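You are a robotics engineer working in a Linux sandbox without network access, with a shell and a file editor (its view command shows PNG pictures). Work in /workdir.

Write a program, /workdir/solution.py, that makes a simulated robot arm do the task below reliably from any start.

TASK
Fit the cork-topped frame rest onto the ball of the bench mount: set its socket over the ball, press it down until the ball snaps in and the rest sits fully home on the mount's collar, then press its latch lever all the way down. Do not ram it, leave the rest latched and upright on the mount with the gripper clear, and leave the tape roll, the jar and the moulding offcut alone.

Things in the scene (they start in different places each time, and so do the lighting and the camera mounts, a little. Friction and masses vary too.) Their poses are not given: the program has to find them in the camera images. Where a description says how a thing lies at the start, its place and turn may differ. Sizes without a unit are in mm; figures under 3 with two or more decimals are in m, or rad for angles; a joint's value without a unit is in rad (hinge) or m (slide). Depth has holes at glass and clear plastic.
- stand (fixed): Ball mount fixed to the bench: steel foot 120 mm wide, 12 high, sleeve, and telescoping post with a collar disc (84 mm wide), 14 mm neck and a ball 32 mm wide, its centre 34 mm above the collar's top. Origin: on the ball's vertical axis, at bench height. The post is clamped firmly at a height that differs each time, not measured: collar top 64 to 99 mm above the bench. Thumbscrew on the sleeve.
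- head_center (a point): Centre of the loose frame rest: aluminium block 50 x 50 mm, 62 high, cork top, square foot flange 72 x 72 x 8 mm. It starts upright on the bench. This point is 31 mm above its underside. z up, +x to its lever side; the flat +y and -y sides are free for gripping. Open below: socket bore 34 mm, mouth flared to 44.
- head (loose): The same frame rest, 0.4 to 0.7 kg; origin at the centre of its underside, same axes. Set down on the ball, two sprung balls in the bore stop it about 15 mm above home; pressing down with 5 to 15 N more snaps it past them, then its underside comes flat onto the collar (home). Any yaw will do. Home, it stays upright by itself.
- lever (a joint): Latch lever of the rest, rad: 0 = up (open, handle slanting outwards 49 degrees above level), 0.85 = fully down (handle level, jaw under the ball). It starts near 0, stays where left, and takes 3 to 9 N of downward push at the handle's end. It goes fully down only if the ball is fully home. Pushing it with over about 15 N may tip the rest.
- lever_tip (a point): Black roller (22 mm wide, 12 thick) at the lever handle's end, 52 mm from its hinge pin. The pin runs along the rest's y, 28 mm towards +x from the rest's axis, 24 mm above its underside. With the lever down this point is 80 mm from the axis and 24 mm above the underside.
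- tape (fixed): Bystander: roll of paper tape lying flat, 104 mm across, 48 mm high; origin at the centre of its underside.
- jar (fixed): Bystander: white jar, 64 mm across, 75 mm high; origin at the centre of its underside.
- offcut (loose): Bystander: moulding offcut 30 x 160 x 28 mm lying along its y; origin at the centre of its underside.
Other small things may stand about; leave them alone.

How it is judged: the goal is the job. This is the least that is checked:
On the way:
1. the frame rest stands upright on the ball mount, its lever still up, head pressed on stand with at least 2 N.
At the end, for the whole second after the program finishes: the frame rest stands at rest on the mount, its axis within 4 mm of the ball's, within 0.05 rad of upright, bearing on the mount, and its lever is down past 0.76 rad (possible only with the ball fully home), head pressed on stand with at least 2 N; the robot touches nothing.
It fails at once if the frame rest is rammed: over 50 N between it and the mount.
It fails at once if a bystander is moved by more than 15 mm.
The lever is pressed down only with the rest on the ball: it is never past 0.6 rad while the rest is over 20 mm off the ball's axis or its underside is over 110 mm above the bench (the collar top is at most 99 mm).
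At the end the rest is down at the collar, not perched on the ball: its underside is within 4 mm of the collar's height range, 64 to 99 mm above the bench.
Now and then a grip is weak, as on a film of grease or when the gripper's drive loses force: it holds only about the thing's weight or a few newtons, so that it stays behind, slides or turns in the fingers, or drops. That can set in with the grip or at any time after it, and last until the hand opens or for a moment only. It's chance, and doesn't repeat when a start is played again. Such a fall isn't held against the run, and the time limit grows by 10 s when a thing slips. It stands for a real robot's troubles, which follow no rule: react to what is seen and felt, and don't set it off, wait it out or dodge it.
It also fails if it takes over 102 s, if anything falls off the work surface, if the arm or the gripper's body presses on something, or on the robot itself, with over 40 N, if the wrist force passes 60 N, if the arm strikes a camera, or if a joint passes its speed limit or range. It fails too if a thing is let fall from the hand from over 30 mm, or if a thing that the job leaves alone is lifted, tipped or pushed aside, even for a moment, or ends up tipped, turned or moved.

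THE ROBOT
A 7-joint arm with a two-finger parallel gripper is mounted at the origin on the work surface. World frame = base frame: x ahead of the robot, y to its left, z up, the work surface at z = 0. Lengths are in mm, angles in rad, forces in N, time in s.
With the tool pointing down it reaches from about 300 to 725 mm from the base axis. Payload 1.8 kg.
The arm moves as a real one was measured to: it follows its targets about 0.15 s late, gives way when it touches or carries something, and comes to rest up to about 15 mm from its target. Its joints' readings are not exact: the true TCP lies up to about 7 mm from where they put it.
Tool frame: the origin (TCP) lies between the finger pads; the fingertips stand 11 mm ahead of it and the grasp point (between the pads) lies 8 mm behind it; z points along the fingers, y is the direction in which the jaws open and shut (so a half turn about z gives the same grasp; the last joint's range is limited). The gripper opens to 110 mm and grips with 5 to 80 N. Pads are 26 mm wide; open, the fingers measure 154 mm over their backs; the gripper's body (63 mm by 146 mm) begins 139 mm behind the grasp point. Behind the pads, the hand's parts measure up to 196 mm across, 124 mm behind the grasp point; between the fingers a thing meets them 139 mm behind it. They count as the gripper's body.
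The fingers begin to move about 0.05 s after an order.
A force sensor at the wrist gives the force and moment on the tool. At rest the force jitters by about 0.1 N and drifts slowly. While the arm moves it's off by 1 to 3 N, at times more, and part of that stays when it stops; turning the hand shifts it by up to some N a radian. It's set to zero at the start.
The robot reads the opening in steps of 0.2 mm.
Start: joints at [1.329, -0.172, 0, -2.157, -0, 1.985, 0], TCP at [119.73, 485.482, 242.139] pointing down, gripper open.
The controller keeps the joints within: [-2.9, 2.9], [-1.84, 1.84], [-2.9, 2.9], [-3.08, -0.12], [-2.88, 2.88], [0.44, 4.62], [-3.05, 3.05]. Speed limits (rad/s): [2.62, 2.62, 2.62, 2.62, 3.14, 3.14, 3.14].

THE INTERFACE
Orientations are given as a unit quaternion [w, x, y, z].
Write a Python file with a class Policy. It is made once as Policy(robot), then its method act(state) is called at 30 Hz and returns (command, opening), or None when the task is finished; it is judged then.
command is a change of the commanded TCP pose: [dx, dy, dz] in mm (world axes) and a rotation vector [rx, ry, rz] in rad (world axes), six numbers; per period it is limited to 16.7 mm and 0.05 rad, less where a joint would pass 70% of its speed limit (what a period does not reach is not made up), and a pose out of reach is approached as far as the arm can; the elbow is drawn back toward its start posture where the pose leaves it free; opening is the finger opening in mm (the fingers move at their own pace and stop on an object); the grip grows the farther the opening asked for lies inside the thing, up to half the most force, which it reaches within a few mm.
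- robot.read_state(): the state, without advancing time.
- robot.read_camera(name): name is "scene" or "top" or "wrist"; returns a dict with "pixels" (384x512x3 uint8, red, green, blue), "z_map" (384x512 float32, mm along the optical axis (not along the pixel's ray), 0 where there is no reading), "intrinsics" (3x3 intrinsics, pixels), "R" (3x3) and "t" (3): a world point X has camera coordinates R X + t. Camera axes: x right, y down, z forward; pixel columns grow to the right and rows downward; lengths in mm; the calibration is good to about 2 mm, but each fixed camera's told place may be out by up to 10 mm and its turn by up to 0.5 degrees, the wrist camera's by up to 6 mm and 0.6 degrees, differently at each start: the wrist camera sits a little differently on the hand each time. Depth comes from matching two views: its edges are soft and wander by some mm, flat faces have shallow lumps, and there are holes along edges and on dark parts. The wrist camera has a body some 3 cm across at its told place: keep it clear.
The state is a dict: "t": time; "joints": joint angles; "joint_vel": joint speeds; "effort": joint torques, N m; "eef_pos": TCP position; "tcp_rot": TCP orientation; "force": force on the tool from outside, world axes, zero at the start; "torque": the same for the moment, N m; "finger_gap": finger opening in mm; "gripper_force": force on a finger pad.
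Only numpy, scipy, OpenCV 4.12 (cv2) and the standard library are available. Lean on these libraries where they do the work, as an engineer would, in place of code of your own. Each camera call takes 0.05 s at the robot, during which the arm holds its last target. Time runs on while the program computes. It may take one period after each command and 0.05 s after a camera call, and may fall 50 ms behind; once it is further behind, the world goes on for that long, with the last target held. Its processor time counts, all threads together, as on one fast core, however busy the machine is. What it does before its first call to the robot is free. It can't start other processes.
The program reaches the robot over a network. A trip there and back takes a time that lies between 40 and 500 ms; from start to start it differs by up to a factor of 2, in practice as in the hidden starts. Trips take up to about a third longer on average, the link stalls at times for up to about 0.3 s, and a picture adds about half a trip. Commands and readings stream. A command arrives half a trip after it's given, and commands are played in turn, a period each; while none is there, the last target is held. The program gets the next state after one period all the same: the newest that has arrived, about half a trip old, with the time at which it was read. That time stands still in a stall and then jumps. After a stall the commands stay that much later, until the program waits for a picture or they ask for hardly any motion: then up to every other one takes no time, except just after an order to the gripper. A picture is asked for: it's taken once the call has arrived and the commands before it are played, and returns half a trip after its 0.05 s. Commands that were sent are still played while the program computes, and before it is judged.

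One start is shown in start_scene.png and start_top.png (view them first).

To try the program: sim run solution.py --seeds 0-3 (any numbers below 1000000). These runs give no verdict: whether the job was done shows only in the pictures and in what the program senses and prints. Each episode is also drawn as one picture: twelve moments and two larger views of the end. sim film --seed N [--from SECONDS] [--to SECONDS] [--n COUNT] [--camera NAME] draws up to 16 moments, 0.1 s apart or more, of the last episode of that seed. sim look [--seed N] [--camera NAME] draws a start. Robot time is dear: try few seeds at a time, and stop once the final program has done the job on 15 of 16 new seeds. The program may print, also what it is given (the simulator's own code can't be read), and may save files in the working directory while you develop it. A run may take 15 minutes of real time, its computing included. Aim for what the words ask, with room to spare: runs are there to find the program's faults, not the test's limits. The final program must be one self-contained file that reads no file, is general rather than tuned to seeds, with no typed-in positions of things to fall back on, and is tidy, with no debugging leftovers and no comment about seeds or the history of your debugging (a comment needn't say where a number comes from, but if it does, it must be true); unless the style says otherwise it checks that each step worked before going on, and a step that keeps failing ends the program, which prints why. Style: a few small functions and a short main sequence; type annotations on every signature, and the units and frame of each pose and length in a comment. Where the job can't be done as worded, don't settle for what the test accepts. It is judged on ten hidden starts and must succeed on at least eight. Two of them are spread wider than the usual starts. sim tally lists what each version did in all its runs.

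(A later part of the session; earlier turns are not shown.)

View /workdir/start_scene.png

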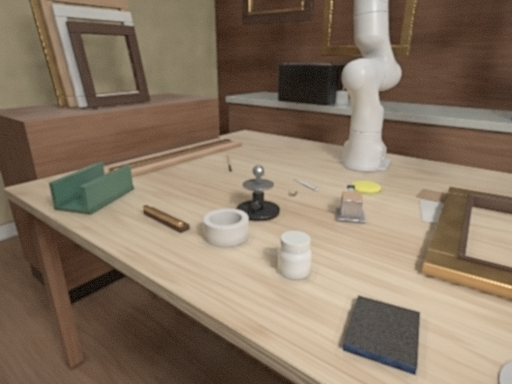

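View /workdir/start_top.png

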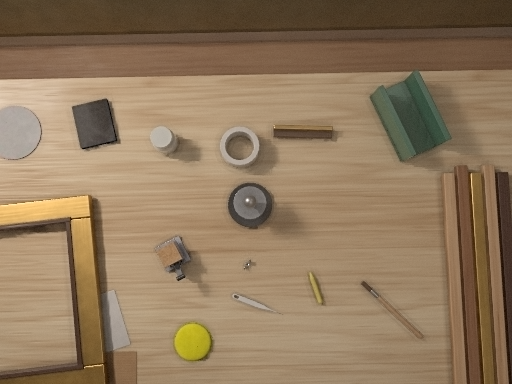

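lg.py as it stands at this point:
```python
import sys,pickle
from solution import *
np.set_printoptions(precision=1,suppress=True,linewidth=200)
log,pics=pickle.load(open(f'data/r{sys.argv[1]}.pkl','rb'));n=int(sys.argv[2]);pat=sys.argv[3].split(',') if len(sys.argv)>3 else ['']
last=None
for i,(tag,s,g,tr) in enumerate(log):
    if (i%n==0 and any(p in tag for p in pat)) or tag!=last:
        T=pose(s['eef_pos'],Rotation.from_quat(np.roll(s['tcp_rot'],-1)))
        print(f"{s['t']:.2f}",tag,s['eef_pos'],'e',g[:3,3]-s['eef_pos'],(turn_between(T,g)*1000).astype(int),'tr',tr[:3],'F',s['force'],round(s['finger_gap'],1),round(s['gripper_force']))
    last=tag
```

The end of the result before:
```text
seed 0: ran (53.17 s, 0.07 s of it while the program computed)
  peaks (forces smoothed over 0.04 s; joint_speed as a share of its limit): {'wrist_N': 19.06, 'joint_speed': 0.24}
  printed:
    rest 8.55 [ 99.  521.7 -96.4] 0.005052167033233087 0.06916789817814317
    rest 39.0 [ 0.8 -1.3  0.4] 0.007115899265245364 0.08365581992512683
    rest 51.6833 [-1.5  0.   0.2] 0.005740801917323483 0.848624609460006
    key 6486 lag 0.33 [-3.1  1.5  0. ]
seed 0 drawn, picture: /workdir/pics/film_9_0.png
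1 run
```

```bash
cd /workdir; python3 lg.py 6486 5 seat,latch,pick,carry
```

View /workdir/pics/film_9_0.png

```text
0.00 measure_mount/reach/move [119.7 485.5 240.9] e [ 0.3 -0.  -0. ] [0 0 0] tr [0. 0. 0.] F [0. 0. 0.] 110.5 0
3.99 measure_mount/reach/wait [ 534.1 -246.2  193.3] e [ -1.9 -32.8  -1.6] [  5 -15   7] tr [0. 0. 0.] F [0.1 0.4 0.7] 110.5 0
4.42 measure_rest/rise/move [ 523.6 -278.2  190.9] e [ 8.5 -0.8  0.9] [  0 -13  13] tr [0. 0. 0.] F [-0.1 -0.2 -0.5] 110.5 0
5.15 measure_rest/reach/move [ 526.9 -274.9  190.1] e [ 5.4 -3.8  9.9] [-10  -8   8] tr [0. 0. 0.] F [-0.1 -0.3 -0.3] 110.5 0
7.72 measure_rest/reach/wait [637.3 210.6 198.4] e [-4.5 24.4  1.6] [-30  12  17] tr [0. 0. 0.] F [-1.   1.2 -0.5] 110.5 0
8.15 pick/reach/move [631.9 240.8 198.2] e [ 1.  -5.7  1.5] [-27  10 -16] tr [0. 0. 0.] F [-1.   0.1 -0. ] 110.5 0
8.62 pick/reach/move [632.5 239.2 198.3] e [ 0.3 -4.1 -0.6] [-26  10 -14] tr [0. 0. 0.] F [-1.  -0.1  0.2] 110.5 0
8.78 pick/reach/move [632.5 239.2 198.3] e [ -0.1  -3.9 -12.6] [-26   9 -13] tr [0. 0. 0.] F [-0.7  0.1  0.1] 110.5 0
8.94 pick/reach/move [632.4 239.2 198.2] e [ -0.8  -3.5 -31.5] [-27   9 -13] tr [0. 0. 0.] F [-1.1 -0.1  0.4] 84.5 0
9.12 pick/reach/move [631.5 238.8 192.9] e [ -0.6  -2.6 -48.3] [-25   1 -11] tr [0. 0. 0.] F [-1.4 -0.5  1.3] 78.2 0
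9.28 pick/reach/move [626.8 237.8 176.7] e [  3.3  -1.2 -53.4] [-17 -21 -11] tr [0. 0. 0.] F [-0.6 -0.3  0.6] 78.0 0
9.44 pick/reach/move [624.8 237.9 154.8] e [  4.7  -1.1 -48.1] [-14 -31 -11] tr [0. 0. 0.] F [-1.1  0.7  1.5] 78.0 0
9.61 pick/reach/move [624.  238.6 131.4] e [  5.2  -1.5 -32.9] [-13 -33 -11] tr [0. 0. 0.] F [ 0.8 -0.5  1.5] 78.0 0
9.68 pick/reach/wait [623.6 238.8 122.2] e [  5.6  -1.7 -24. ] [-13 -32 -12] tr [0. 0. 0.] F [-0.3 -0.4 -0.5] 78.0 0
9.78 pick/reach/wait [623.5 239.  114.5] e [  5.8  -2.  -16.3] [-13 -32 -12] tr [0. 0. 0.] F [-0.9  0.1 -0.3] 78.0 0
9.94 pick/reach/wait [623.3 239.1 105.9] e [ 5.9 -2.1 -7.6] [-13 -29 -12] tr [0. 0. 0.] F [-1.2  0.6 -0.2] 78.0 0
10.11 pick/reach [622.7 239.   97.5] e [ 6.5 -2.   0.8] [-12 -29 -13] tr [ 0.5 -0.1  0.1] F [-0.8  0.1 -0.6] 78.0 0
10.28 pick/reach [623.6 239.1  96.8] e [ 5.6 -2.   1.4] [-12 -26 -13] tr [ 2.6 -0.9  0.6] F [-0.8  0.1  0.1] 78.0 0
10.45 pick/reach [623.9 238.8  96.8] e [ 5.3 -1.8  1.4] [-11 -26 -12] tr [ 4.5 -1.5  1.1] F [-0.9  0.3 -0. ] 78.0 0
10.62 pick/reach [624.9 238.8  96.9] e [ 4.4 -1.7  1.3] [-10 -23 -12] tr [ 6.3 -2.2  1.6] F [-0.7 -0.2  0.1] 78.0 0
10.78 pick/reach [627.1 239.2  97.4] e [ 2.1 -2.2  0.8] [-10 -15 -11] tr [ 7.4 -2.9  1.9] F [-1.5 -0.3  0.2] 78.0 0
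10.95 pick/reach [629.5 239.3  97.9] e [-0.2 -2.3  0.3] [-7 -7 -7] tr [ 7.6 -3.7  2.1] F [-0.6 -0.1 -0.2] 78.0 0
11.11 pick/reach [631.6 239.   98.2] e [-2.4 -2.   0. ] [-3  0 -3] tr [ 7.1 -4.4  2.1] F [-1.1 -0.3 -0.4] 78.0 0
11.28 pick/reach [633.1 238.4  97.9] e [-3.8 -1.4  0.3] [0 5 1] tr [ 5.9 -5.   2.2] F [-1.5  0.1 -0.1] 78.0 0
11.45 pick/reach [633.8 237.7  97.4] e [-4.6 -0.7  0.8] [4 9 5] tr [ 4.3 -5.3  2.4] F [-1.1  0.  -0.6] 78.0 0
11.62 pick/reach [633.8 237.2  96.9] e [-4.6 -0.1  1.3] [ 6 10  6] tr [ 2.7 -5.5  2.8] F [-1.2  0.1 -0.2] 78.0 0
11.78 pick/reach [633.3 236.6  96.5] e [-4.1  0.5  1.7] [7 9 7] tr [ 1.1 -5.4  3.4] F [-0.6 -0.  -0.1] 78.0 0
11.95 pick/reach [632.5 236.   96.7] e [-3.3  1.   1.5] [7 8 7] tr [-0.1 -5.1  3.9] F [-0.2  0.  -0.5] 78.0 0
12.12 pick/steady_force [631.5 235.6  97.3] e [-2.3  1.4  0.9] [8 8 7] tr [-0.9 -4.7  4.3] F [-0.5  0.1 -0.1] 78.0 0
12.74 pick/steady_force [629.8 234.9  98.8] e [-0.5  2.1 -0.6] [8 8 7] tr [-0.9 -4.7  4.3] F [-0.6  0.2 -0. ] 78.0 0
12.83 pick/move [629.7 234.9  98.8] e [-0.5  2.1 -0.7] [8 8 7] tr [-0.9 -4.7  4.3] F [-0.6  0.3 -0. ] 78.0 0
12.91 pick/move [629.7 234.9  98.8] e [-0.5  2.1 -1.5] [8 8 7] tr [-0.9 -4.7  4.3] F [-0.6  0.3 -0.1] 78.0 0
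13.07 pick/move [629.7 234.9  98.8] e [-0.5  2.1 -6.6] [8 8 9] tr [-0.9 -4.7  4.3] F [-0.5  0.4 -0.1] 78.0 0
13.24 pick/move [629.6 234.9  98.7] e [ -0.4   2.1 -15. ] [ 9  7 11] tr [-0.9 -4.7  4.3] F [-0.5  0.4 -0.1] 78.0 0
13.41 pick/move [627.9 234.1  96.9] e [  1.4   2.9 -23.7] [11  3 14] tr [-0.9 -4.7  4.3] F [-0.5  0.4  0.1] 78.0 0
13.57 pick/move [624.8 232.8  91.7] e [  4.5   4.2 -29.6] [13  0 17] tr [-0.9 -4.7  4.3] F [-0.7  0.1 -0.2] 78.0 0
13.74 pick/move [622.7 231.9  83.5] e [  6.6   5.  -31.9] [14  0 19] tr [-0.9 -4.7  4.3] F [-1.3  0.3  0.5] 78.0 0
13.91 pick/move [622.2 231.8  72.2] e [  7.1   5.1 -29. ] [14  0 21] tr [-0.9 -4.7  4.3] F [-1.3 -0.3  0.3] 78.0 0
14.07 pick/move [622.4 231.9  60.4] e [  6.9   5.  -22.4] [13  0 22] tr [-0.9 -4.7  4.3] F [-0.6  0.7  0.9] 78.0 0
14.20 pick/reach/move [622.6 232.   52.8] e [  6.7   4.9 -15.7] [13  0 23] tr [-0.9 -4.7  4.3] F [-0.8  0.3  0. ] 78.0 0
14.24 pick/reach/move [622.6 232.   50.6] e [  6.7   4.9 -13.6] [12  0 23] tr [-0.9 -4.7  4.3] F [-1.1  0.  -0.3] 78.0 0
14.40 pick/reach/wait [622.8 232.1  44.1] e [ 6.4  4.8 -7. ] [12  1 23] tr [-0.9 -4.7  4.3] F [-0.5 -0.6 -0.3] 78.0 0
14.57 pick/reach/wait [623.2 232.2  41. ] e [ 6.1  4.7 -3.9] [11  1 23] tr [-0.9 -4.7  4.3] F [-0.9 -0.1 -0.1] 78.0 0
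14.74 pick/reach/wait [623.5 232.3  41. ] e [ 5.8  4.6 -3.9] [11  2 23] tr [-0.9 -4.7  4.3] F [-0.9 -0.  -0.2] 78.0 0
14.83 pick/reach [623.6 232.2  41. ] e [ 5.7  4.6 -4. ] [11  2 23] tr [-0.5 -4.4  4. ] F [-1.  -0.  -0.1] 78.0 0
14.91 pick/reach [623.6 232.2  41. ] e [ 5.7  4.6 -4. ] [11  2 23] tr [ 0.3 -3.8  3.4] F [-0.9  0.  -0.1] 78.0 0
15.07 pick/reach [623.6 232.2  41. ] e [ 5.7  4.7 -4. ] [11  2 23] tr [ 2.3 -2.1  2. ] F [-0.9  0.  -0. ] 78.0 0
15.24 pick/reach [623.7 232.2  41.1] e [ 5.6  4.7 -4. ] [11  3 23] tr [ 4.3 -0.4  0.6] F [-0.7  0.1 -0.1] 78.0 0
15.41 pick/reach [624.2 232.4  40.7] e [ 5.1  4.5 -3.7] [11  4 19] tr [ 6.2  1.2 -0.8] F [-0.9 -0.3  0.4] 78.0 0
15.57 pick/reach [624.9 232.7  39. ] e [ 4.4  4.2 -1.9] [10  6 11] tr [ 7.9  2.8 -1.7] F [-1.  -0.5  0.2] 78.0 0
15.74 pick/reach [625.9 233.1  37.2] e [ 3.4  3.7 -0.2] [9 7 2] tr [ 9.3  4.2 -2. ] F [-0.1  0.1  0.2] 78.0 0
15.91 pick/set_opening/wait [628.2 234.1  36.3] e [1.1 2.8 0.7] [ 8  8 -5] tr [10.   5.1 -1.9] F [-0.8  0.6 -0.4] 78.0 0
16.07 pick/set_opening/wait [630.6 235.7  35.5] e [-1.3  1.1  1.5] [  5   9 -10] tr [10.   5.1 -1.9] F [-0.7  0.   0.2] 78.0 0
16.24 pick/set_opening/wait [632.9 237.5  35.2] e [-3.6 -0.6  1.8] [  1  11 -11] tr [10.   5.1 -1.9] F [-0.7 -0.1 -0.1] 68.9 0
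16.40 pick/set_opening/wait [633.3 238.1  35. ] e [-4.  -1.2  2.1] [  0  10 -12] tr [10.   5.1 -1.9] F [-3.2 -1.   1.8] 48.0 40
16.54 carry/move [633.3 238.1  35. ] e [-4.  -1.2  2.3] [  0  10 -12] tr [10.   5.1 -1.9] F [-3.  -1.   1.9] 48.0 40
16.57 carry/move [633.3 238.1  35. ] e [-4.  -1.2  3. ] [  0  10 -12] tr [10.   5.1 -1.9] F [-3.  -0.9  1.9] 48.0 40
16.74 carry/move [633.3 238.1  35. ] e [-4.  -1.2 10.4] [  0  10 -12] tr [10.   5.1 -1.9] F [-2.9 -1.   1.9] 48.0 40
16.91 carry/move [633.3 238.1  35. ] e [-4.  -1.2 16.8] [  0  10 -12] tr [10.   5.1 -1.9] F [-2.8 -0.9  1.9] 48.0 40
16.98 carry/wait [633.3 238.1  35.1] e [-4.1 -1.2 17. ] [  0  10 -12] tr [10.   5.1 -1.9] F [-3.3 -1.   1.3] 48.0 40
17.07 carry/wait [633.6 238.3  35.3] e [-4.4 -1.4 16.7] [  0  10 -12] tr [10.   5.1 -1.9] F [-1.7 -0.3 -3.5] 48.0 40
17.24 carry/wait [635.  238.9  36.6] e [-5.7 -2.  15.5] [ -2  13 -12] tr [10.   5.1 -1.9] F [-1.3 -0.4 -6.5] 48.0 40
17.31 carry/rise/move [636.5 239.5  38. ] e [-7.2 -2.6 14.4] [ -3  16 -11] tr [10.   5.1 -1.9] F [-1.6  0.  -6.5] 48.0 40
17.80 carry/rise/move [638.6 240.4  40. ] e [-9.3 -3.6 16.2] [ -5  20 -11] tr [10.   5.1 -1.9] F [-1.1 -0.1 -6.4] 48.0 40
17.98 carry/rise/move [638.6 240.4  40. ] e [-9.3 -3.6 30.8] [ -5  20 -11] tr [10.   5.1 -1.9] F [-1.2 -0.  -6.5] 48.0 40
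18.14 carry/rise/move [638.8 240.5  40.2] e [-9.6 -3.6 52.9] [ -5  20 -11] tr [10.   5.1 -1.9] F [-1.9 -0.4 -6.9] 48.0 40
18.31 carry/rise/move [642.3 241.8  45.9] e [-13.1  -4.9  73.7] [ -7  26 -11] tr [10.   5.1 -1.9] F [-0.7 -0.2 -7.6] 48.0 40
18.48 carry/rise/move [645.1 242.5  65.6] e [-15.8  -5.7  81.5] [ -8  29 -11] tr [10.   5.1 -1.9] F [-0.5  0.2 -8.3] 48.0 40
18.64 carry/rise/move [645.4 242.4  94. ] e [-16.1  -5.6  78.4] [ -8  30 -10] tr [10.   5.1 -1.9] F [-1.4  1.3 -6.7] 48.0 40
18.80 carry/rise/move [644.4 241.9 120.5] e [-15.1  -5.   71.5] [ -7  30 -10] tr [10.   5.1 -1.9] F [-1.1  1.6 -5.8] 48.0 40
18.98 carry/rise/move [643.9 241.5 148.7] e [-14.6  -4.6  54. ] [-7 29 -9] tr [10.   5.1 -1.9] F [-1.5 -0.  -7.1] 48.0 40
19.07 carry/reach/move [643.7 241.3 163.3] e [-14.4  -4.7  40.4] [-7 29 -9] tr [10.   5.1 -1.9] F [-2.  -0.2 -7.1] 48.0 40
19.14 carry/reach/move [643.6 241.2 172. ] e [-13.7  -6.8  31.8] [ -7  29 -11] tr [10.   5.1 -1.9] F [-1.5 -0.6 -5.6] 48.0 40
19.31 carry/reach/move [643.1 241.  187.4] e [ -9.9 -21.1  16.4] [ -6  28 -26] tr [10.   5.1 -1.9] F [-1.8 -0.2 -5.7] 48.0 40
19.48 carry/reach/move [642.8 240.8 191.8] e [ -4.6 -46.7  11.9] [ -5  26 -53] tr [10.   5.1 -1.9] F [-1.1  0.4 -6.3] 48.0 40
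19.64 carry/reach/move [643.8 234.4 191.5] e [ -0.5 -75.6  12.3] [ -1  23 -82] tr [10.   5.1 -1.9] F [-1.7  2.6 -6.2] 48.0 40
19.81 carry/reach/move [650.8 212.5 191.3] e [ -3.7 -96.7  12.4] [   1   23 -107] tr [10.   5.1 -1.9] F [-1.3  1.1 -6.9] 48.0 40
19.98 carry/reach/move [660.  178.4 191. ] e [ -12.2 -111.    12.8] [   4   21 -125] tr [10.   5.1 -1.9] F [-0.4 -0.2 -6.3] 48.0 40
20.14 carry/reach/move [666.1 136.9 190.1] e [ -21.5 -121.3   13.7] [   7   17 -140] tr [10.   5.1 -1.9] F [ 0.3 -0.8 -6.8] 48.0 40
20.30 carry/reach/move [667.4  91.4 190.4] e [ -30.4 -128.6   13.4] [   9   11 -152] tr [10.   5.1 -1.9] F [ 0.1  1.8 -6.2] 48.0 40
20.48 carry/reach/move [664.   36.2 191.2] e [ -39.  -124.9   12.6] [  10    3 -154] tr [10.   5.1 -1.9] F [-1.3  0.5 -5.9] 48.0 40
20.64 carry/reach/move [655.8 -17.8 191.4] e [ -46.4 -119.3   12.3] [   9   -4 -154] tr [10.   5.1 -1.9] F [ 0.7 -0.7 -7.1] 48.0 40
20.81 carry/reach/move [643.1 -70.7 191.5] e [ -51.6 -109.7   12.2] [   7  -11 -148] tr [10.   5.1 -1.9] F [-1.1 -0.6 -6.1] 48.0 40
20.98 carry/reach/move [ 626.5 -120.8  191.8] e [-53.4 -96.8  12. ] [   4  -18 -138] tr [10.   5.1 -1.9] F [ 2.  -1.7 -7.5] 48.0 40
21.14 carry/reach/move [ 607.1 -166.1  192.1] e [-51.2 -81.2  11.7] [   0  -25 -123] tr [10.   5.1 -1.9] F [ 0.6  1.4 -6. ] 48.0 40
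21.31 carry/reach/move [ 586.7 -205.2  192.3] e [-44.9 -63.7  11.4] [  -4  -29 -103] tr [10.   5.1 -1.9] F [-0.5 -0.1 -7. ] 48.0 40
21.47 carry/reach/move [ 568.7 -236.   192.4] e [-35.8 -45.8  11.4] [ -7 -30 -80] tr [10.   5.1 -1.9] F [ 0.3 -1.5 -6.1] 48.0 40
21.64 carry/reach/wait [ 551.7 -261.5  192.4] e [-21.1 -23.6  11.4] [-10 -30 -48] tr [10.   5.1 -1.9] F [ 0.4  0.7 -6.4] 48.0 40
21.80 carry/reach/wait [ 540.6 -276.4  192.4] e [-10.   -8.7  11.3] [-12 -29 -25] tr [10.   5.1 -1.9] F [ 0.2 -0.2 -6.2] 48.0 40
21.98 carry/reach/wait [ 534.4 -283.9  192.5] e [-3.8 -1.2 11.3] [-14 -28 -11] tr [10.   5.1 -1.9] F [-0.4 -0.7 -6.1] 48.0 40
22.07 carry/reach/move [ 534.1 -283.8  192.5] e [-3.6 -1.3 11. ] [-14 -28 -10] tr [10.   5.1 -1.9] F [ 0.2 -0.6 -6.1] 48.0 40
22.55 carry/reach/move [ 535.9 -281.2  192. ] e [-5.3 -3.8  9.9] [-19 -25 -12] tr [10.   5.1 -1.9] F [ 0.4 -0.1 -6.6] 48.0 40
22.71 carry/reach/move [ 536.  -281.   192.1] e [-5.2 -3.8  2.6] [-19 -31  -3] tr [10.   5.1 -1.9] F [ 0.7  0.1 -6.3] 48.0 40
22.88 carry/reach/wait [ 536.2 -280.7  192. ] e [-5.3 -4.1 -0.5] [-18 -33   0] tr [10.   5.1 -1.9] F [ 0.6  0.4 -6.1] 48.0 40
23.05 carry/reach/wait [ 536.3 -280.5  187.9] e [-5.3 -4.3  3.7] [-19 -29   0] tr [10.   5.1 -1.9] F [-0.2 -0.6 -4.9] 48.0 40
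23.22 carry/reach/wait [ 535.2 -280.1  180.5] e [-4.2 -4.7 11. ] [-20 -27  -5] tr [10.   5.1 -1.9] F [-0.   0.3 -6.8] 48.0 40
23.32 carry/reach [ 535.1 -279.8  178.8] e [-4.1 -5.  12.7] [-20 -26  -7] tr [ 9.7  4.8 -1. ] F [ 0.2  0.3 -6.8] 48.0 40
23.38 carry/reach [ 535.5 -279.8  178.9] e [-4.5 -5.  12.6] [-21 -24  -7] tr [9.  4.  0.8] F [ 0.3 -0.  -6.2] 48.0 40
23.55 carry/reach [ 536.3 -279.5  179.3] e [-5.3 -5.3 12.3] [-22 -22  -8] tr [7.2 2.2 5.2] F [ 0.6  0.2 -6.1] 48.0 40
23.72 carry/reach [ 536.6 -279.4  179.7] e [-5.6 -5.4 11.9] [-23 -20  -7] tr [5.3 0.3 9.5] F [ 0.1  0.2 -6.4] 48.0 40
23.88 carry/reach [ 536.9 -281.1  183.7] e [-5.9 -3.7  7.8] [-21 -12  -5] tr [ 3.2 -1.3 13. ] F [ 0.8 -0.2 -6.7] 48.0 40
24.05 carry/reach [ 535.5 -282.1  189.3] e [-4.6 -2.6  2.2] [-19  -1  -1] tr [ 1.3 -2.4 14.6] F [ 0.2  0.5 -6.8] 48.0 40
24.22 carry/reach [ 533.6 -282.4  193.6] e [-2.6 -2.4 -2.1] [-16   7   0] tr [ 0.1 -3.3 14.4] F [ 1.   0.1 -5.8] 48.0 40
24.38 carry/reach [ 531.3 -283.1  196.1] e [-0.4 -1.6 -4.6] [-11  12  -1] tr [-0.3 -3.9 13.1] F [ 0.3 -0.3 -6.2] 48.0 40
24.55 carry/reach [ 529.5 -283.7  196.5] e [ 1.5 -1.1 -5. ] [-5 13 -5] tr [-0.1 -4.4 11.3] F [ 0.5  0.  -6.1] 48.0 40
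24.72 carry/reach [ 528.5 -284.1  195.4] e [ 2.5 -0.7 -3.9] [  0  11 -10] tr [ 0.7 -4.7  9.7] F [-0.1 -0.1 -6.4] 48.0 40
24.88 carry/reach [ 527.8 -284.1  194.2] e [ 3.1 -0.7 -2.6] [  3   8 -14] tr [ 1.7 -5.   8.6] F [ 0.4  0.3 -6.2] 48.0 40
25.04 carry/reach [ 527.4 -283.8  193.6] e [ 3.5 -1.  -2.1] [  5   6 -18] tr [ 2.9 -5.3  7.8] F [ 0.4 -0.2 -6.6] 48.0 40
25.21 carry/reach [ 527.5 -283.5  193.5] e [ 3.5 -1.3 -1.9] [  6   5 -20] tr [ 4.2 -5.7  7.1] F [ 0.6 -0.  -6.1] 48.0 40
25.32 seat/steady_force [ 527.5 -283.3  193.3] e [ 3.4 -1.5 -1.8] [  5   5 -19] tr [ 4.7 -5.9  6.9] F [ 0.3 -0.1 -6.2] 48.0 40
25.38 seat/steady_force [ 527.5 -283.1  193. ] e [ 3.4 -1.6 -1.4] [  5   5 -17] tr [ 4.7 -5.9  6.9] F [ 0.2  0.  -6.4] 48.0 40
25.55 seat/steady_force [ 527.4 -282.7  191.5] e [ 3.6 -2.1  0.1] [  4   3 -12] tr [ 4.7 -5.9  6.9] F [ 0.6 -0.3 -6.4] 48.0 40
25.58 seat [ 527.4 -282.7  191.1] e [ 3.6 -2.1  0. ] [  3   2 -10] tr [ 4.9 -6.   6.9] F [ 1.  -0.3 -6.6] 48.0 40
25.71 seat [ 527.5 -282.7  190.1] e [ 3.5 -2.1 -0.4] [ 3  2 -6] tr [ 5.9 -6.6  6.9] F [ 0.2 -0.1 -6.2] 48.0 40
25.88 seat [ 527.6 -282.7  189.8] e [ 3.3 -2.1 -1.9] [ 2  2 -4] tr [ 7.1 -7.4  6.9] F [ 0.4  0.  -5.8] 48.0 40
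26.05 seat [ 527.8 -282.8  189.5] e [ 3.2 -2.  -3.4] [ 2  2 -3] tr [ 8.3 -8.1  6.9] F [ 0.2 -0.2 -5.6] 48.0 40
26.22 seat [ 528.4 -283.3  187.4] e [ 2.5 -1.5 -3.2] [ 1  2 -1] tr [ 9.3 -8.7  6.9] F [ 0.   0.1 -6.5] 48.0 40
26.38 seat [ 529.6 -284.1  185.1] e [ 1.3 -0.6 -2.8] [1 1 0] tr [10.  -9.1  6.9] F [ 0.3 -0.8 -6.5] 48.0 40
26.54 seat [ 530.9 -284.9  183.5] e [ 0.1  0.2 -3. ] [0 0 1] tr [10.2 -9.1  6.9] F [ 0.5  0.1 -6.4] 48.0 40
26.72 seat [ 531.8 -285.5  181.6] e [-0.9  0.8 -3. ] [0 0 2] tr [10.  -8.9  6.9] F [ 0.2 -0.2 -6.3] 48.0 40
26.88 seat [ 532.3 -285.8  179.8] e [-1.4  1.  -3. ] [ 0 -1  2] tr [ 9.5 -8.6  6.9] F [ 0.1 -0.2 -6.3] 48.0 40
26.92 seat [ 532.4 -285.8  179.3] e [-1.5  1.  -4.4] [ 0 -1  2] tr [ 9.  -8.2  6.9] F [ 0.4 -0.  -6.4] 48.0 40
27.22 seat [ 532.8 -285.7  176.7] e [-1.9  1.  -3.7] [-1 -2  2] tr [ 8.4 -7.9  6.9] F [ 0.5 -0.  -6.5] 48.0 40
27.38 seat [ 532.9 -285.8  176.4] e [-2.   1.  -5.3] [-1 -2  2] tr [ 7.7 -7.5  6.9] F [ 0.6  0.1 -6.4] 48.0 40
27.55 seat [ 533.  -285.8  175.7] e [-2.   1.  -6.5] [-2 -2  1] tr [ 7.  -7.2  6.9] F [ 0.6  0.2 -6.4] 48.0 40
27.72 seat [ 533.2 -285.9  174. ] e [-2.2  1.1 -6.6] [-2 -3  1] tr [ 6.2 -6.8  6.9] F [ 0.4  0.3 -6.5] 48.0 40
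27.88 seat [ 533.4 -286.1  172.4] e [-2.5  1.3 -6.8] [-2 -4  0] tr [ 5.4 -6.4  6.9] F [ 0.2 -0.3 -6.2] 48.0 40
28.04 seat [ 533.3 -286.1  170.7] e [-2.4  1.3 -7. ] [-2 -4  0] tr [ 5.  -6.2  6.9] F [ 0.5 -0.1 -5.7] 48.0 40
28.22 seat [ 532.7 -285.8  168.4] e [-1.8  1.1 -6.5] [-1 -4  0] tr [ 5.  -6.2  6.9] F [ 0.1  0.3 -6.3] 48.0 40
28.38 seat [ 532.3 -285.6  166. ] e [-1.3  0.9 -6. ] [-1 -3  0] tr [ 5.  -6.2  6.9] F [ 0.8 -0.  -6.1] 48.0 40
28.55 seat [ 531.8 -285.5  163.7] e [-0.9  0.7 -5.6] [ 0 -2  0] tr [ 5.  -6.2  6.9] F [ 0.5 -0.2 -6.6] 48.0 40
28.72 seat [ 531.5 -285.3  162. ] e [-0.6  0.5 -5.7] [ 0 -2  0] tr [ 5.  -6.2  6.9] F [ 0.9  0.4 -6.3] 48.0 40
28.88 seat [ 531.3 -285.2  160.7] e [-0.3  0.4 -6.1] [ 0 -1  0] tr [ 5.  -6.2  6.9] F [ 0.1 -0.1 -6.3] 48.0 40
29.05 seat [ 530.9 -285.   159.1] e [ 0.   0.2 -6.2] [ 0 -1  0] tr [ 5.  -6.2  6.9] F [ 0.5  0.1 -6. ] 48.0 40
29.21 seat [ 530.8 -284.9  157.7] e [ 0.1  0.1 -6.5] [0 0 0] tr [ 5.  -6.2  6.9] F [ 0.6 -0.5 -6.2] 48.0 40
29.38 seat [ 530.7 -284.8  156. ] e [ 0.3  0.  -6.5] [0 0 0] tr [ 5.  -6.2  6.9] F [ 0.5 -0.3 -6.1] 48.0 40
29.55 seat [ 530.5 -284.7  154.2] e [ 0.4 -0.1 -6.3] [0 0 0] tr [ 5.  -6.2  6.9] F [ 0.4  0.3 -6.6] 48.0 40
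29.72 seat [ 530.4 -284.7  152.4] e [ 0.5 -0.1 -6.2] [0 0 0] tr [ 5.  -6.2  6.9] F [ 0.5 -0.  -6.7] 48.0 40
29.88 seat [ 530.4 -284.7  150.9] e [ 0.5 -0.1 -6.4] [ 0  0 -1] tr [ 5.  -6.2  6.9] F [ 0.6  0.4 -6.5] 48.0 40
30.05 seat [ 530.8 -284.9  149.4] e [ 0.1  0.2 -6.5] [ 1  0 -1] tr [ 5.  -6.2  6.9] F [ 0.9  0.  -6.1] 48.0 40
30.15 seat [ 531.1 -285.1  148.6] e [-0.2  0.3 -7.3] [ 1  1 -1] tr [ 5.  -6.2  6.9] F [ 0.6 -0.2 -5.7] 48.0 40
30.38 seat [ 531.1 -285.1  147.9] e [-0.2  0.3 -8.4] [ 1  1 -1] tr [ 5.  -6.2  6.9] F [ 0.5  0.3 -4. ] 48.0 40
30.55 seat [ 531.1 -285.1  147.6] e [-0.1  0.4 -9.7] [ 1  1 -1] tr [ 5.  -6.2  6.9] F [ 0.2 -0.  -2.2] 48.0 40
30.72 seat [ 531.1 -285.2  147.3] e [ -0.1   0.4 -10.9] [ 2  2 -1] tr [ 5.  -6.2  6.9] F [-0.3  0.6 -0.5] 48.0 40
30.88 seat [ 531.1 -285.2  147.1] e [ -0.1   0.4 -12.1] [ 2  2 -1] tr [ 5.  -6.2  6.9] F [-0.3  0.5  0.8] 48.0 40
31.05 seat [ 531.  -285.2  146.8] e [ -0.1   0.4 -13.1] [ 2  2 -1] tr [ 5.  -6.2  6.9] F [-0.8  0.9  2.6] 48.0 40
31.22 seat [ 531.  -285.2  146.6] e [ -0.    0.4 -14.2] [ 2  2 -1] tr [ 5.  -6.2  6.9] F [-0.8  0.8  3.9] 48.0 40
31.38 seat [ 531.1 -285.3  146. ] e [ -0.1   0.6 -14.8] [ 3  3 -1] tr [ 5.  -6.2  6.9] F [-0.3  0.4  2.5] 48.0 40
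31.55 seat [ 531.  -286.   143.2] e [ -0.    1.2 -13.3] [ 5  5 -1] tr [ 5.  -6.2  6.9] F [-0.2 -0.2  0.3] 48.0 40
31.72 seat [ 530.5 -286.3  138.2] e [ 0.5  1.5 -9.9] [ 5  2 -2] tr [ 5.  -6.2  6.9] F [ 0.6  0.9 -4.3] 48.0 40
31.88 seat [ 530.8 -285.3  131.6] e [ 0.2  0.5 -4.9] [ 3  0 -3] tr [ 5.  -6.2  6.9] F [-1.1  1.3  4. ] 48.0 40
32.05 seat [ 531.  -285.4  131.9] e [-0.1  0.7 -6.9] [ 4  1 -3] tr [ 5.  -6.2  6.9] F [ 0.4  0.3 -3.7] 48.0 40
32.22 seat [ 531.  -285.4  131.9] e [-0.1  0.7 -8.5] [ 4  1 -3] tr [ 5.  -6.2  6.9] F [ 0.7  0.3 -3.4] 48.0 40
32.38 seat [ 531.  -285.4  131.8] e [ -0.1   0.6 -10. ] [ 4  1 -3] tr [ 5.  -6.2  6.9] F [ 0.2  0.5 -1.7] 48.0 40
32.54 seat [ 531.  -285.4  131.7] e [ -0.    0.6 -11.4] [ 4  1 -3] tr [ 5.  -6.2  6.9] F [-0.1  0.8 -0.1] 48.0 40
32.71 seat [ 531.  -285.4  131.6] e [ -0.    0.6 -12.7] [ 4  1 -3] tr [ 5.  -6.2  6.9] F [-0.4  0.9  1.4] 48.0 40
32.88 seat [ 531.  -285.4  131.5] e [ -0.    0.6 -13.9] [ 4  1 -3] tr [ 5.  -6.2  6.9] F [-0.7  1.   3.2] 48.0 40
33.05 seat [ 531.  -285.4  131.5] e [ -0.    0.6 -15. ] [ 4  1 -3] tr [ 5.  -6.2  6.9] F [-1.1  1.2  5.1] 48.0 40
33.22 seat [ 531.  -285.3  131.4] e [  0.    0.6 -16. ] [ 4  1 -3] tr [ 5.  -6.2  6.9] F [-1.3  1.4  6.6] 48.0 40
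33.38 seat [ 530.9 -285.3  131.3] e [  0.    0.6 -16.9] [ 4  1 -2] tr [ 5.  -6.2  6.9] F [-1.6  1.6  7.8] 48.0 40
33.55 seat [ 530.9 -285.3  131.3] e [ -0.    0.6 -17.7] [ 4  1 -2] tr [ 5.  -6.2  6.9] F [-1.8  1.6  8.9] 48.0 40
33.72 seat [ 530.9 -285.3  131.2] e [ -0.    0.5 -18.4] [ 4  1 -2] tr [ 5.  -6.2  6.9] F [-1.9  1.8 10. ] 48.0 40
33.88 seat [ 530.9 -285.3  131.2] e [ -0.1   0.5 -19.1] [ 4  1 -2] tr [ 5.  -6.2  6.9] F [-2.3  1.8 11. ] 48.0 40
34.05 seat [ 530.9 -285.3  131.1] e [ -0.2   0.5 -19.8] [ 4  1 -2] tr [ 5.  -6.2  6.9] F [-2.5  1.9 12. ] 48.0 40
34.22 seat [ 530.9 -285.3  131.1] e [ -0.3   0.5 -20.3] [ 4  1 -2] tr [ 5.  -6.2  6.9] F [-2.7  2.1 12.8] 48.0 40
34.38 seat [ 530.9 -285.3  131.1] e [ -0.4   0.6 -20.9] [ 4  1 -2] tr [ 5.  -6.2  6.9] F [-2.7  2.1 13.6] 48.0 40
34.55 seat [ 530.9 -285.3  131. ] e [ -0.5   0.6 -21.3] [ 4  1 -2] tr [ 5.  -6.2  6.9] F [-2.9  2.2 14.4] 48.0 40
34.71 seat [ 530.9 -285.3  131. ] e [ -0.6   0.6 -21.7] [ 4  1 -2] tr [ 5.  -6.2  6.9] F [-3.   2.3 15.1] 48.0 40
34.88 seat [ 530.9 -285.3  131. ] e [ -0.8   0.6 -22.1] [ 4  1 -2] tr [ 5.  -6.2  6.9] F [-3.2  2.5 15.8] 48.0 40
35.05 seat [ 530.9 -285.3  130.9] e [ -0.9   0.7 -22.5] [ 4  1 -2] tr [ 5.  -6.2  6.9] F [-3.2  2.5 16.3] 48.0 40
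35.22 seat [ 530.9 -285.3  130.9] e [ -1.1   0.8 -22.8] [ 4  1 -2] tr [ 5.  -6.2  6.9] F [-3.3  2.6 16.8] 48.0 40
35.38 seat [ 530.8 -285.3  130.9] e [ -1.3   0.8 -23. ] [ 4  1 -2] tr [ 5.  -6.2  6.9] F [-3.3  2.6 17.6] 48.0 40
35.54 seat [ 530.8 -285.3  130.9] e [ -1.5   0.9 -23.3] [ 4  2 -2] tr [ 5.  -6.2  6.9] F [-3.4  2.6 17.9] 48.0 40
35.72 seat [ 530.8 -285.3  130.9] e [ -1.7   1.  -23.5] [ 4  2 -2] tr [ 5.  -6.2  6.9] F [-3.4  2.6 18.2] 48.0 40
35.75 let_go/set_opening/wait [ 530.8 -285.3  130.8] e [ -1.7   1.  -23.5] [ 4  2 -2] tr [ 5.  -6.2  6.9] F [-3.4  2.6 18.2] 48.0 40
36.38 let_go/move [ 529.3 -285.4  115.4] e [-0.1  1.  -7.9] [ 6  4 -1] tr [ 5.  -6.2  6.9] F [-0.6 -0.  -1.8] 76.9 0
37.34 measure_rest/rise/move [ 541.  -291.3  142.5] e [-12.5   6.9  40.1] [25 42 -1] tr [ 5.  -6.2  6.9] F [1.2 0.6 0.9] 78.0 0
37.98 measure_rest/reach/move [ 538.9 -290.   187.7] e [-10.3   5.5  26.2] [23 42 -1] tr [ 5.  -6.2  6.9] F [ 0.7 -0.  -0.8] 78.0 0
38.18 measure_rest/reach/wait [ 540.2 -290.7  199.7] e [-9.8  5.  14.2] [22 52  0] tr [ 5.  -6.2  6.9] F [ 0.2 -0.3  0.9] 78.0 0
38.62 latch/reach/move [ 538.5 -289.4  218.4] e [-7.9  3.9 -4.6] [21 49 -1] tr [ 5.  -6.2  6.9] F [ 0.2 -0.1 -0.3] 78.0 0
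39.10 latch/reach/move [ 538.2 -289.1  218.9] e [-5.8  6.6 -6.2] [22 46 -3] tr [ 5.  -6.2  6.9] F [ 0.5  0.1 -0. ] 78.0 0
39.27 latch/reach/move [ 538.2 -289.1  218.8] e [  0.4  17.4 -10.2] [21 45 -4] tr [ 5.  -6.2  6.9] F [ 0.5  0.2 -0.3] 78.0 0
39.42 latch/reach/move [ 538.4 -288.6  218.7] e [  8.1  31.7 -15.5] [19 45 -4] tr [ 5.  -6.2  6.9] F [ 0.1 -0.7  0.2] 29.0 0
39.60 latch/reach/move [ 542.  -280.9  216.5] e [ 11.9  38.6 -18.6] [14 42 -4] tr [ 5.  -6.2  6.9] F [ 0.1 -0.3  0.6] 0.8 0
39.77 latch/reach/move [ 548.7 -265.5  211.6] e [ 10.   33.2 -17.2] [ 8 34 -4] tr [ 5.  -6.2  6.9] F [-0.1 -1.   0. ] 0.5 0
39.90 latch/reach/wait [ 554.2 -251.6  207.1] e [  5.4  21.3 -13.4] [ 6 27 -5] tr [ 5.  -6.2  6.9] F [1.4 0.  0.6] 0.5 0
39.93 latch/reach/wait [ 555.4 -248.4  206.1] e [  4.2  18.1 -12.4] [ 5 25 -5] tr [ 5.  -6.2  6.9] F [ 0.9 -0.   0.3] 0.5 0
40.09 latch/reach/wait [ 559.8 -236.   202. ] e [-0.2  5.7 -8.3] [ 4 18 -5] tr [ 5.  -6.2  6.9] F [ 0.2  0.2 -0.4] 0.5 0
40.27 latch/reach/wait [ 561.6 -230.6  200. ] e [-2.   0.3 -6.3] [ 5 15 -4] tr [ 5.  -6.2  6.9] F [0.5 0.4 0. ] 0.5 0
40.33 latch/reach [ 561.5 -230.8  200. ] e [-1.9  0.4 -6.3] [ 5 14 -3] tr [ 4.9 -6.2  6.4] F [ 0.5 -0.4  0.1] 0.5 0
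40.43 latch/reach [ 561.5 -230.8  200. ] e [-1.9  0.5 -6.3] [ 5 14 -3] tr [ 4.5 -6.1  5.1] F [ 0.4 -0.3  0.2] 0.5 0
40.59 latch/reach [ 561.5 -230.8  200. ] e [-1.9  0.5 -6.3] [ 5 14 -3] tr [ 3.8 -5.9  2.9] F [ 0.5 -0.2  0.1] 0.5 0
40.76 latch/reach [ 561.5 -230.8  199.8] e [-1.9  0.5 -6.1] [ 5 14 -3] tr [ 3.1 -5.7  0.7] F [0.5 0.  0.3] 0.5 0
40.93 latch/reach [ 561.1 -230.7  197.9] e [-1.5  0.4 -4.2] [ 4 11 -2] tr [ 2.6 -5.5 -1.2] F [0.3 0.2 0.2] 0.5 0
41.10 latch/steady_force [ 560.4 -230.7  195. ] e [-0.8  0.4 -1.3] [ 2  7 -1] tr [ 2.2 -5.4 -1.9] F [ 0.3 -0.   0.5] 0.5 0
41.27 latch/steady_force [ 559.8 -230.8  192.7] e [-0.2  0.4  1. ] [1 3 0] tr [ 2.2 -5.4 -1.9] F [ 0.9 -0.2 -0. ] 0.5 0
41.37 latch [ 559.5 -230.8  191.7] e [0.1 0.4 1.6] [0 2 0] tr [ 2.2 -5.4 -1.9] F [ 0.6  0.  -0.2] 0.5 0
41.43 latch [ 559.4 -230.8  191.2] e [0.2 0.5 1.3] [0 1 0] tr [ 2.2 -5.4 -1.9] F [ 0.9  0.1 -0.4] 0.5 0
41.60 latch [ 559.3 -230.9  190.9] e [ 0.4  0.5 -0.4] [0 0 1] tr [ 2.2 -5.4 -1.9] F [0.7 0.2 0.1] 0.5 0
41.77 latch [ 559.2 -231.   190.8] e [ 0.4  0.7 -2.3] [0 0 1] tr [ 2.2 -5.4 -1.9] F [0.4 0.3 0.2] 0.5 0
41.93 latch [ 558.9 -231.   189.6] e [ 0.7  0.6 -3.1] [ 0 -1  1] tr [ 2.2 -5.4 -1.9] F [ 0.8 -0.2  0.3] 0.5 0
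42.09 latch [ 558.4 -230.8  187.5] e [ 1.2  0.4 -3. ] [-1 -4  1] tr [ 2.2 -5.4 -1.9] F [ 0.6 -0.  -0.2] 0.5 0
42.27 latch [ 558.  -230.7  185.5] e [ 1.8  0.4 -3. ] [-3 -7  1] tr [ 2.2 -5.4 -1.9] F [ 0.8 -0.2  0.3] 0.5 0
42.43 latch [ 557.6 -230.6  183.8] e [ 3.1  2.2 -3.3] [ -3 -10   1] tr [ 2.2 -5.4 -1.9] F [ 0.5 -0.3  0.2] 0.5 0
42.60 latch [ 557.2 -230.5  182.1] e [ 4.3  3.8 -3.6] [ -4 -12   1] tr [ 2.2 -5.4 -1.9] F [ 0.5 -0.4  0.3] 0.5 0
42.77 latch [ 558.  -229.6  180.2] e [ 4.4  4.5 -3.7] [ -5 -13   1] tr [ 2.2 -5.4 -1.9] F [ 0.7 -0.2  0. ] 0.5 0
42.93 latch [ 559.4 -227.5  178.3] e [ 3.7  3.7 -3.8] [ -5 -13   1] tr [ 2.2 -5.4 -1.9] F [ 0.3  0.2 -0.1] 0.5 0
43.10 latch [ 560.5 -225.9  176.4] e [ 3.2  3.3 -3.9] [ -5 -14   1] tr [ 2.2 -5.4 -1.9] F [ 0.3 -0.5  0.7] 0.5 0
43.27 latch [ 561.  -225.5  175.5] e [ 3.4  4.1 -5.1] [ -5 -14   1] tr [ 2.2 -5.4 -1.9] F [-0.  -0.8  1.7] 0.5 1
43.43 latch [ 561.5 -224.7  174.7] e [ 3.4  4.3 -6.2] [ -4 -13   2] tr [ 2.2 -5.4 -1.9] F [-0.1 -0.9  2.1] 0.5 1
43.59 latch [ 562.1 -223.5  173.1] e [ 3.2  3.9 -6.6] [ -4 -13   2] tr [ 2.2 -5.4 -1.9] F [-0.  -0.5  2. ] 0.5 1
43.77 latch [ 563. -222.  171.] e [ 2.8  3.2 -6.4] [ -4 -13   1] tr [ 2.2 -5.4 -1.9] F [-0.1 -0.4  2.9] 0.5 1
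43.88 latch [ 563.4 -221.2  169.8] e [ 2.7  3.1 -7. ] [ -4 -13   1] tr [ 2.2 -5.4 -1.9] F [ 0.4 -0.5  2.7] 0.5 1
44.10 latch [ 564.2 -219.7  167.4] e [ 2.2  2.2 -6.5] [ -4 -13   1] tr [ 2.2 -5.4 -1.9] F [ 0.4 -0.2  3. ] 0.5 1
44.27 latch [ 564.6 -219.   166.2] e [ 2.1  2.  -7.1] [ -4 -12   1] tr [ 2.2 -5.4 -1.9] F [0.3 0.2 2.5] 0.5 1
44.43 latch [ 565.  -218.4  165. ] e [ 2.   1.9 -7.8] [ -3 -12   1] tr [ 2.2 -5.4 -1.9] F [0.1 1.  2.7] 0.5 1
44.60 latch [ 565.5 -217.4  163.1] e [ 1.7  1.3 -7.8] [ -3 -12   1] tr [ 2.2 -5.4 -1.9] F [0.7 0.4 3.2] 0.5 1
44.76 latch [ 566.  -216.6  161.3] e [ 1.4  0.8 -7.8] [ -3 -12   0] tr [ 2.2 -5.4 -1.9] F [0.3 0.9 2.8] 0.5 1
44.92 latch [ 566.4 -215.9  159.5] e [ 1.1  0.4 -7.8] [ -3 -12   0] tr [ 2.2 -5.4 -1.9] F [0.8 1.4 2.9] 0.5 1
45.10 latch [ 566.8 -215.3  157.6] e [ 0.8 -0.  -7.7] [ -3 -12   0] tr [ 2.2 -5.4 -1.9] F [0.7 1.  2.9] 0.5 2
45.27 latch [ 567.3 -214.8  155.9] e [ 0.5 -0.3 -7.7] [ -3 -11   0] tr [ 2.2 -5.4 -1.9] F [0.9 1.5 3.1] 0.5 1
45.43 latch [ 567.7 -214.5  154. ] e [ 0.1 -0.5 -7.7] [ -3 -11   0] tr [ 2.2 -5.4 -1.9] F [0.8 1.1 2.8] 0.5 1
45.60 latch [ 568.  -214.2  152.2] e [-0.2 -0.7 -7.7] [ -3 -10   0] tr [ 2.2 -5.4 -1.9] F [1.1 1.5 2.8] 0.5 1
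45.77 latch [ 568.3 -214.1  150.4] e [-0.4 -0.9 -7.7] [ -3 -10   0] tr [ 2.2 -5.4 -1.9] F [1.  2.  3.1] 0.5 1
45.93 latch [ 568.5 -213.7  148.5] e [-0.6 -1.2 -7.6] [ -3 -10   0] tr [ 2.2 -5.4 -1.9] F [1.1 2.2 2.9] 0.5 1
46.10 latch [ 568.5 -213.6  146.6] e [-0.7 -1.3 -7.6] [ -3 -10   0] tr [ 2.2 -5.4 -1.9] F [1.  1.6 2.8] 0.5 1
46.27 latch [ 568.4 -213.9  144.6] e [-0.6 -1.1 -7.5] [ -3 -10   0] tr [ 2.2 -5.4 -1.9] F [1.5 1.5 2.7] 0.5 1
46.43 latch [ 568.4 -214.   142.7] e [-0.5 -1.  -7.5] [ -3 -10   0] tr [ 2.2 -5.4 -1.9] F [1.4 2.  2.1] 0.5 1
46.60 latch [ 568.4 -214.   140.8] e [-0.5 -1.  -7.5] [ -3 -10   0] tr [ 2.2 -5.4 -1.9] F [1.6 1.2 2.8] 0.5 1
46.77 latch [ 568.4 -214.1  138.8] e [-0.5 -1.  -7.4] [ -3 -10   0] tr [ 2.2 -5.4 -1.9] F [1.1 1.9 3.1] 0.5 1
46.93 latch [ 568.6 -213.8  137.8] e [-0.7 -1.2 -8.1] [ -2 -10   0] tr [ 2.2 -5.4 -1.9] F [1.3 2.  4.1] 0.5 2
47.10 latch [ 568.6 -213.8  137.3] e [-0.8 -1.2 -9.1] [-2 -9  0] tr [ 2.2 -5.4 -1.9] F [1.1 2.3 5.2] 0.5 2
47.27 latch [ 568.8 -213.6  136.6] e [-0.9 -1.4 -9.6] [-2 -9  0] tr [ 2.2 -5.4 -1.9] F [1.  2.4 6. ] 0.5 3
47.43 latch [ 569.  -213.5  135.9] e [ -1.1  -1.6 -10. ] [-2 -8  0] tr [ 2.2 -5.4 -1.9] F [1.2 2.5 7. ] 0.5 3
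47.60 latch [ 569.3 -213.4  135.2] e [ -1.4  -1.7 -10.3] [-1 -7  0] tr [ 2.2 -5.4 -1.9] F [1.2 2.6 7.3] 0.5 4
47.76 latch [ 569.8 -213.2  134.5] e [ -1.9  -1.8 -10.4] [-1 -6  0] tr [ 2.2 -5.4 -1.9] F [1.3 3.  7.6] 0.5 4
47.93 latch [ 570.1 -213.1  133.9] e [ -2.2  -2.  -10.7] [-1 -5  0] tr [ 2.2 -5.4 -1.9] F [1.3 3.  8.7] 0.5 4
48.10 latch [ 570.1 -213.1  133.8] e [ -2.2  -2.  -11.1] [ 0 -5  0] tr [ 2.2 -5.4 -1.9] F [1.2 3.  9.1] 0.5 5
48.27 latch [ 570.1 -213.1  133.6] e [ -2.2  -2.  -11.5] [ 0 -5  0] tr [ 2.2 -5.4 -1.9] F [ 0.8  3.1 10.1] 0.5 5
48.33 latch/move [ 570.2 -213.1  133.6] e [ -2.3  -2.  -11.3] [ 0 -5  0] tr [ 2.2 -5.4 -1.9] F [ 0.8  3.  10.3] 0.5 5
48.43 latch/move [ 570.2 -213.1  133.5] e [-2.3 -2.  -7.6] [ 0 -5  0] tr [ 2.2 -5.4 -1.9] F [ 0.9  3.  10.4] 0.5 5
48.59 latch/move [ 570.2 -213.1  133.4] e [-2.3 -2.   5.9] [ 0 -5  0] tr [ 2.2 -5.4 -1.9] F [ 0.8  3.  11.2] 0.5 5
48.77 latch/move [ 570.2 -213.1  133.4] e [-2.3 -2.  24.6] [ 0 -4  0] tr [ 2.2 -5.4 -1.9] F [ 0.7  3.2 11.2] 0.5 6
48.92 latch/move [ 570.6 -213.3  134.4] e [-2.7 -1.8 43.3] [ 0 -3  0] tr [ 2.2 -5.4 -1.9] F [1.1 2.5 5.7] 0.5 3
49.10 latch/move [ 573.9 -217.   142. ] e [-6.   1.9 51.7] [5 9 3] tr [ 2.2 -5.4 -1.9] F [ 1.  -0.8 -0.8] 0.5 0
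49.27 latch/move [ 576.8 -220.7  158. ] e [-8.9  5.6 43.8] [11 20  6] tr [ 2.2 -5.4 -1.9] F [-0.1  0.7 -1.2] 0.5 0
49.33 measure_rest/rise/move [ 577.1 -220.7  166.6] e [-9.2  5.6 35.6] [12 21  6] tr [ 2.2 -5.4 -1.9] F [1.1 1.5 1. ] 0.5 0
49.73 measure_rest/reach/move [ 575.4 -219.7  197.8] e [-7.6  4.4 17.1] [12 21  6] tr [ 2.2 -5.4 -1.9] F [ 0.9 -0.1  0.5] 26.4 0
50.73 measure_rest/reach/wait [ 552.2 -271.   209.3] e [-20.9 -15.3   5.6] [26 13 38] tr [ 2.2 -5.4 -1.9] F [1.  0.7 1.1] 78.0 0
51.17  [ 539.3 -294.4  209.2] e [-8.   8.1  5.8] [28  9 35] tr [ 2.2 -5.4 -1.9] F [ 0.5 -0.1 -0. ] 78.0 0
```

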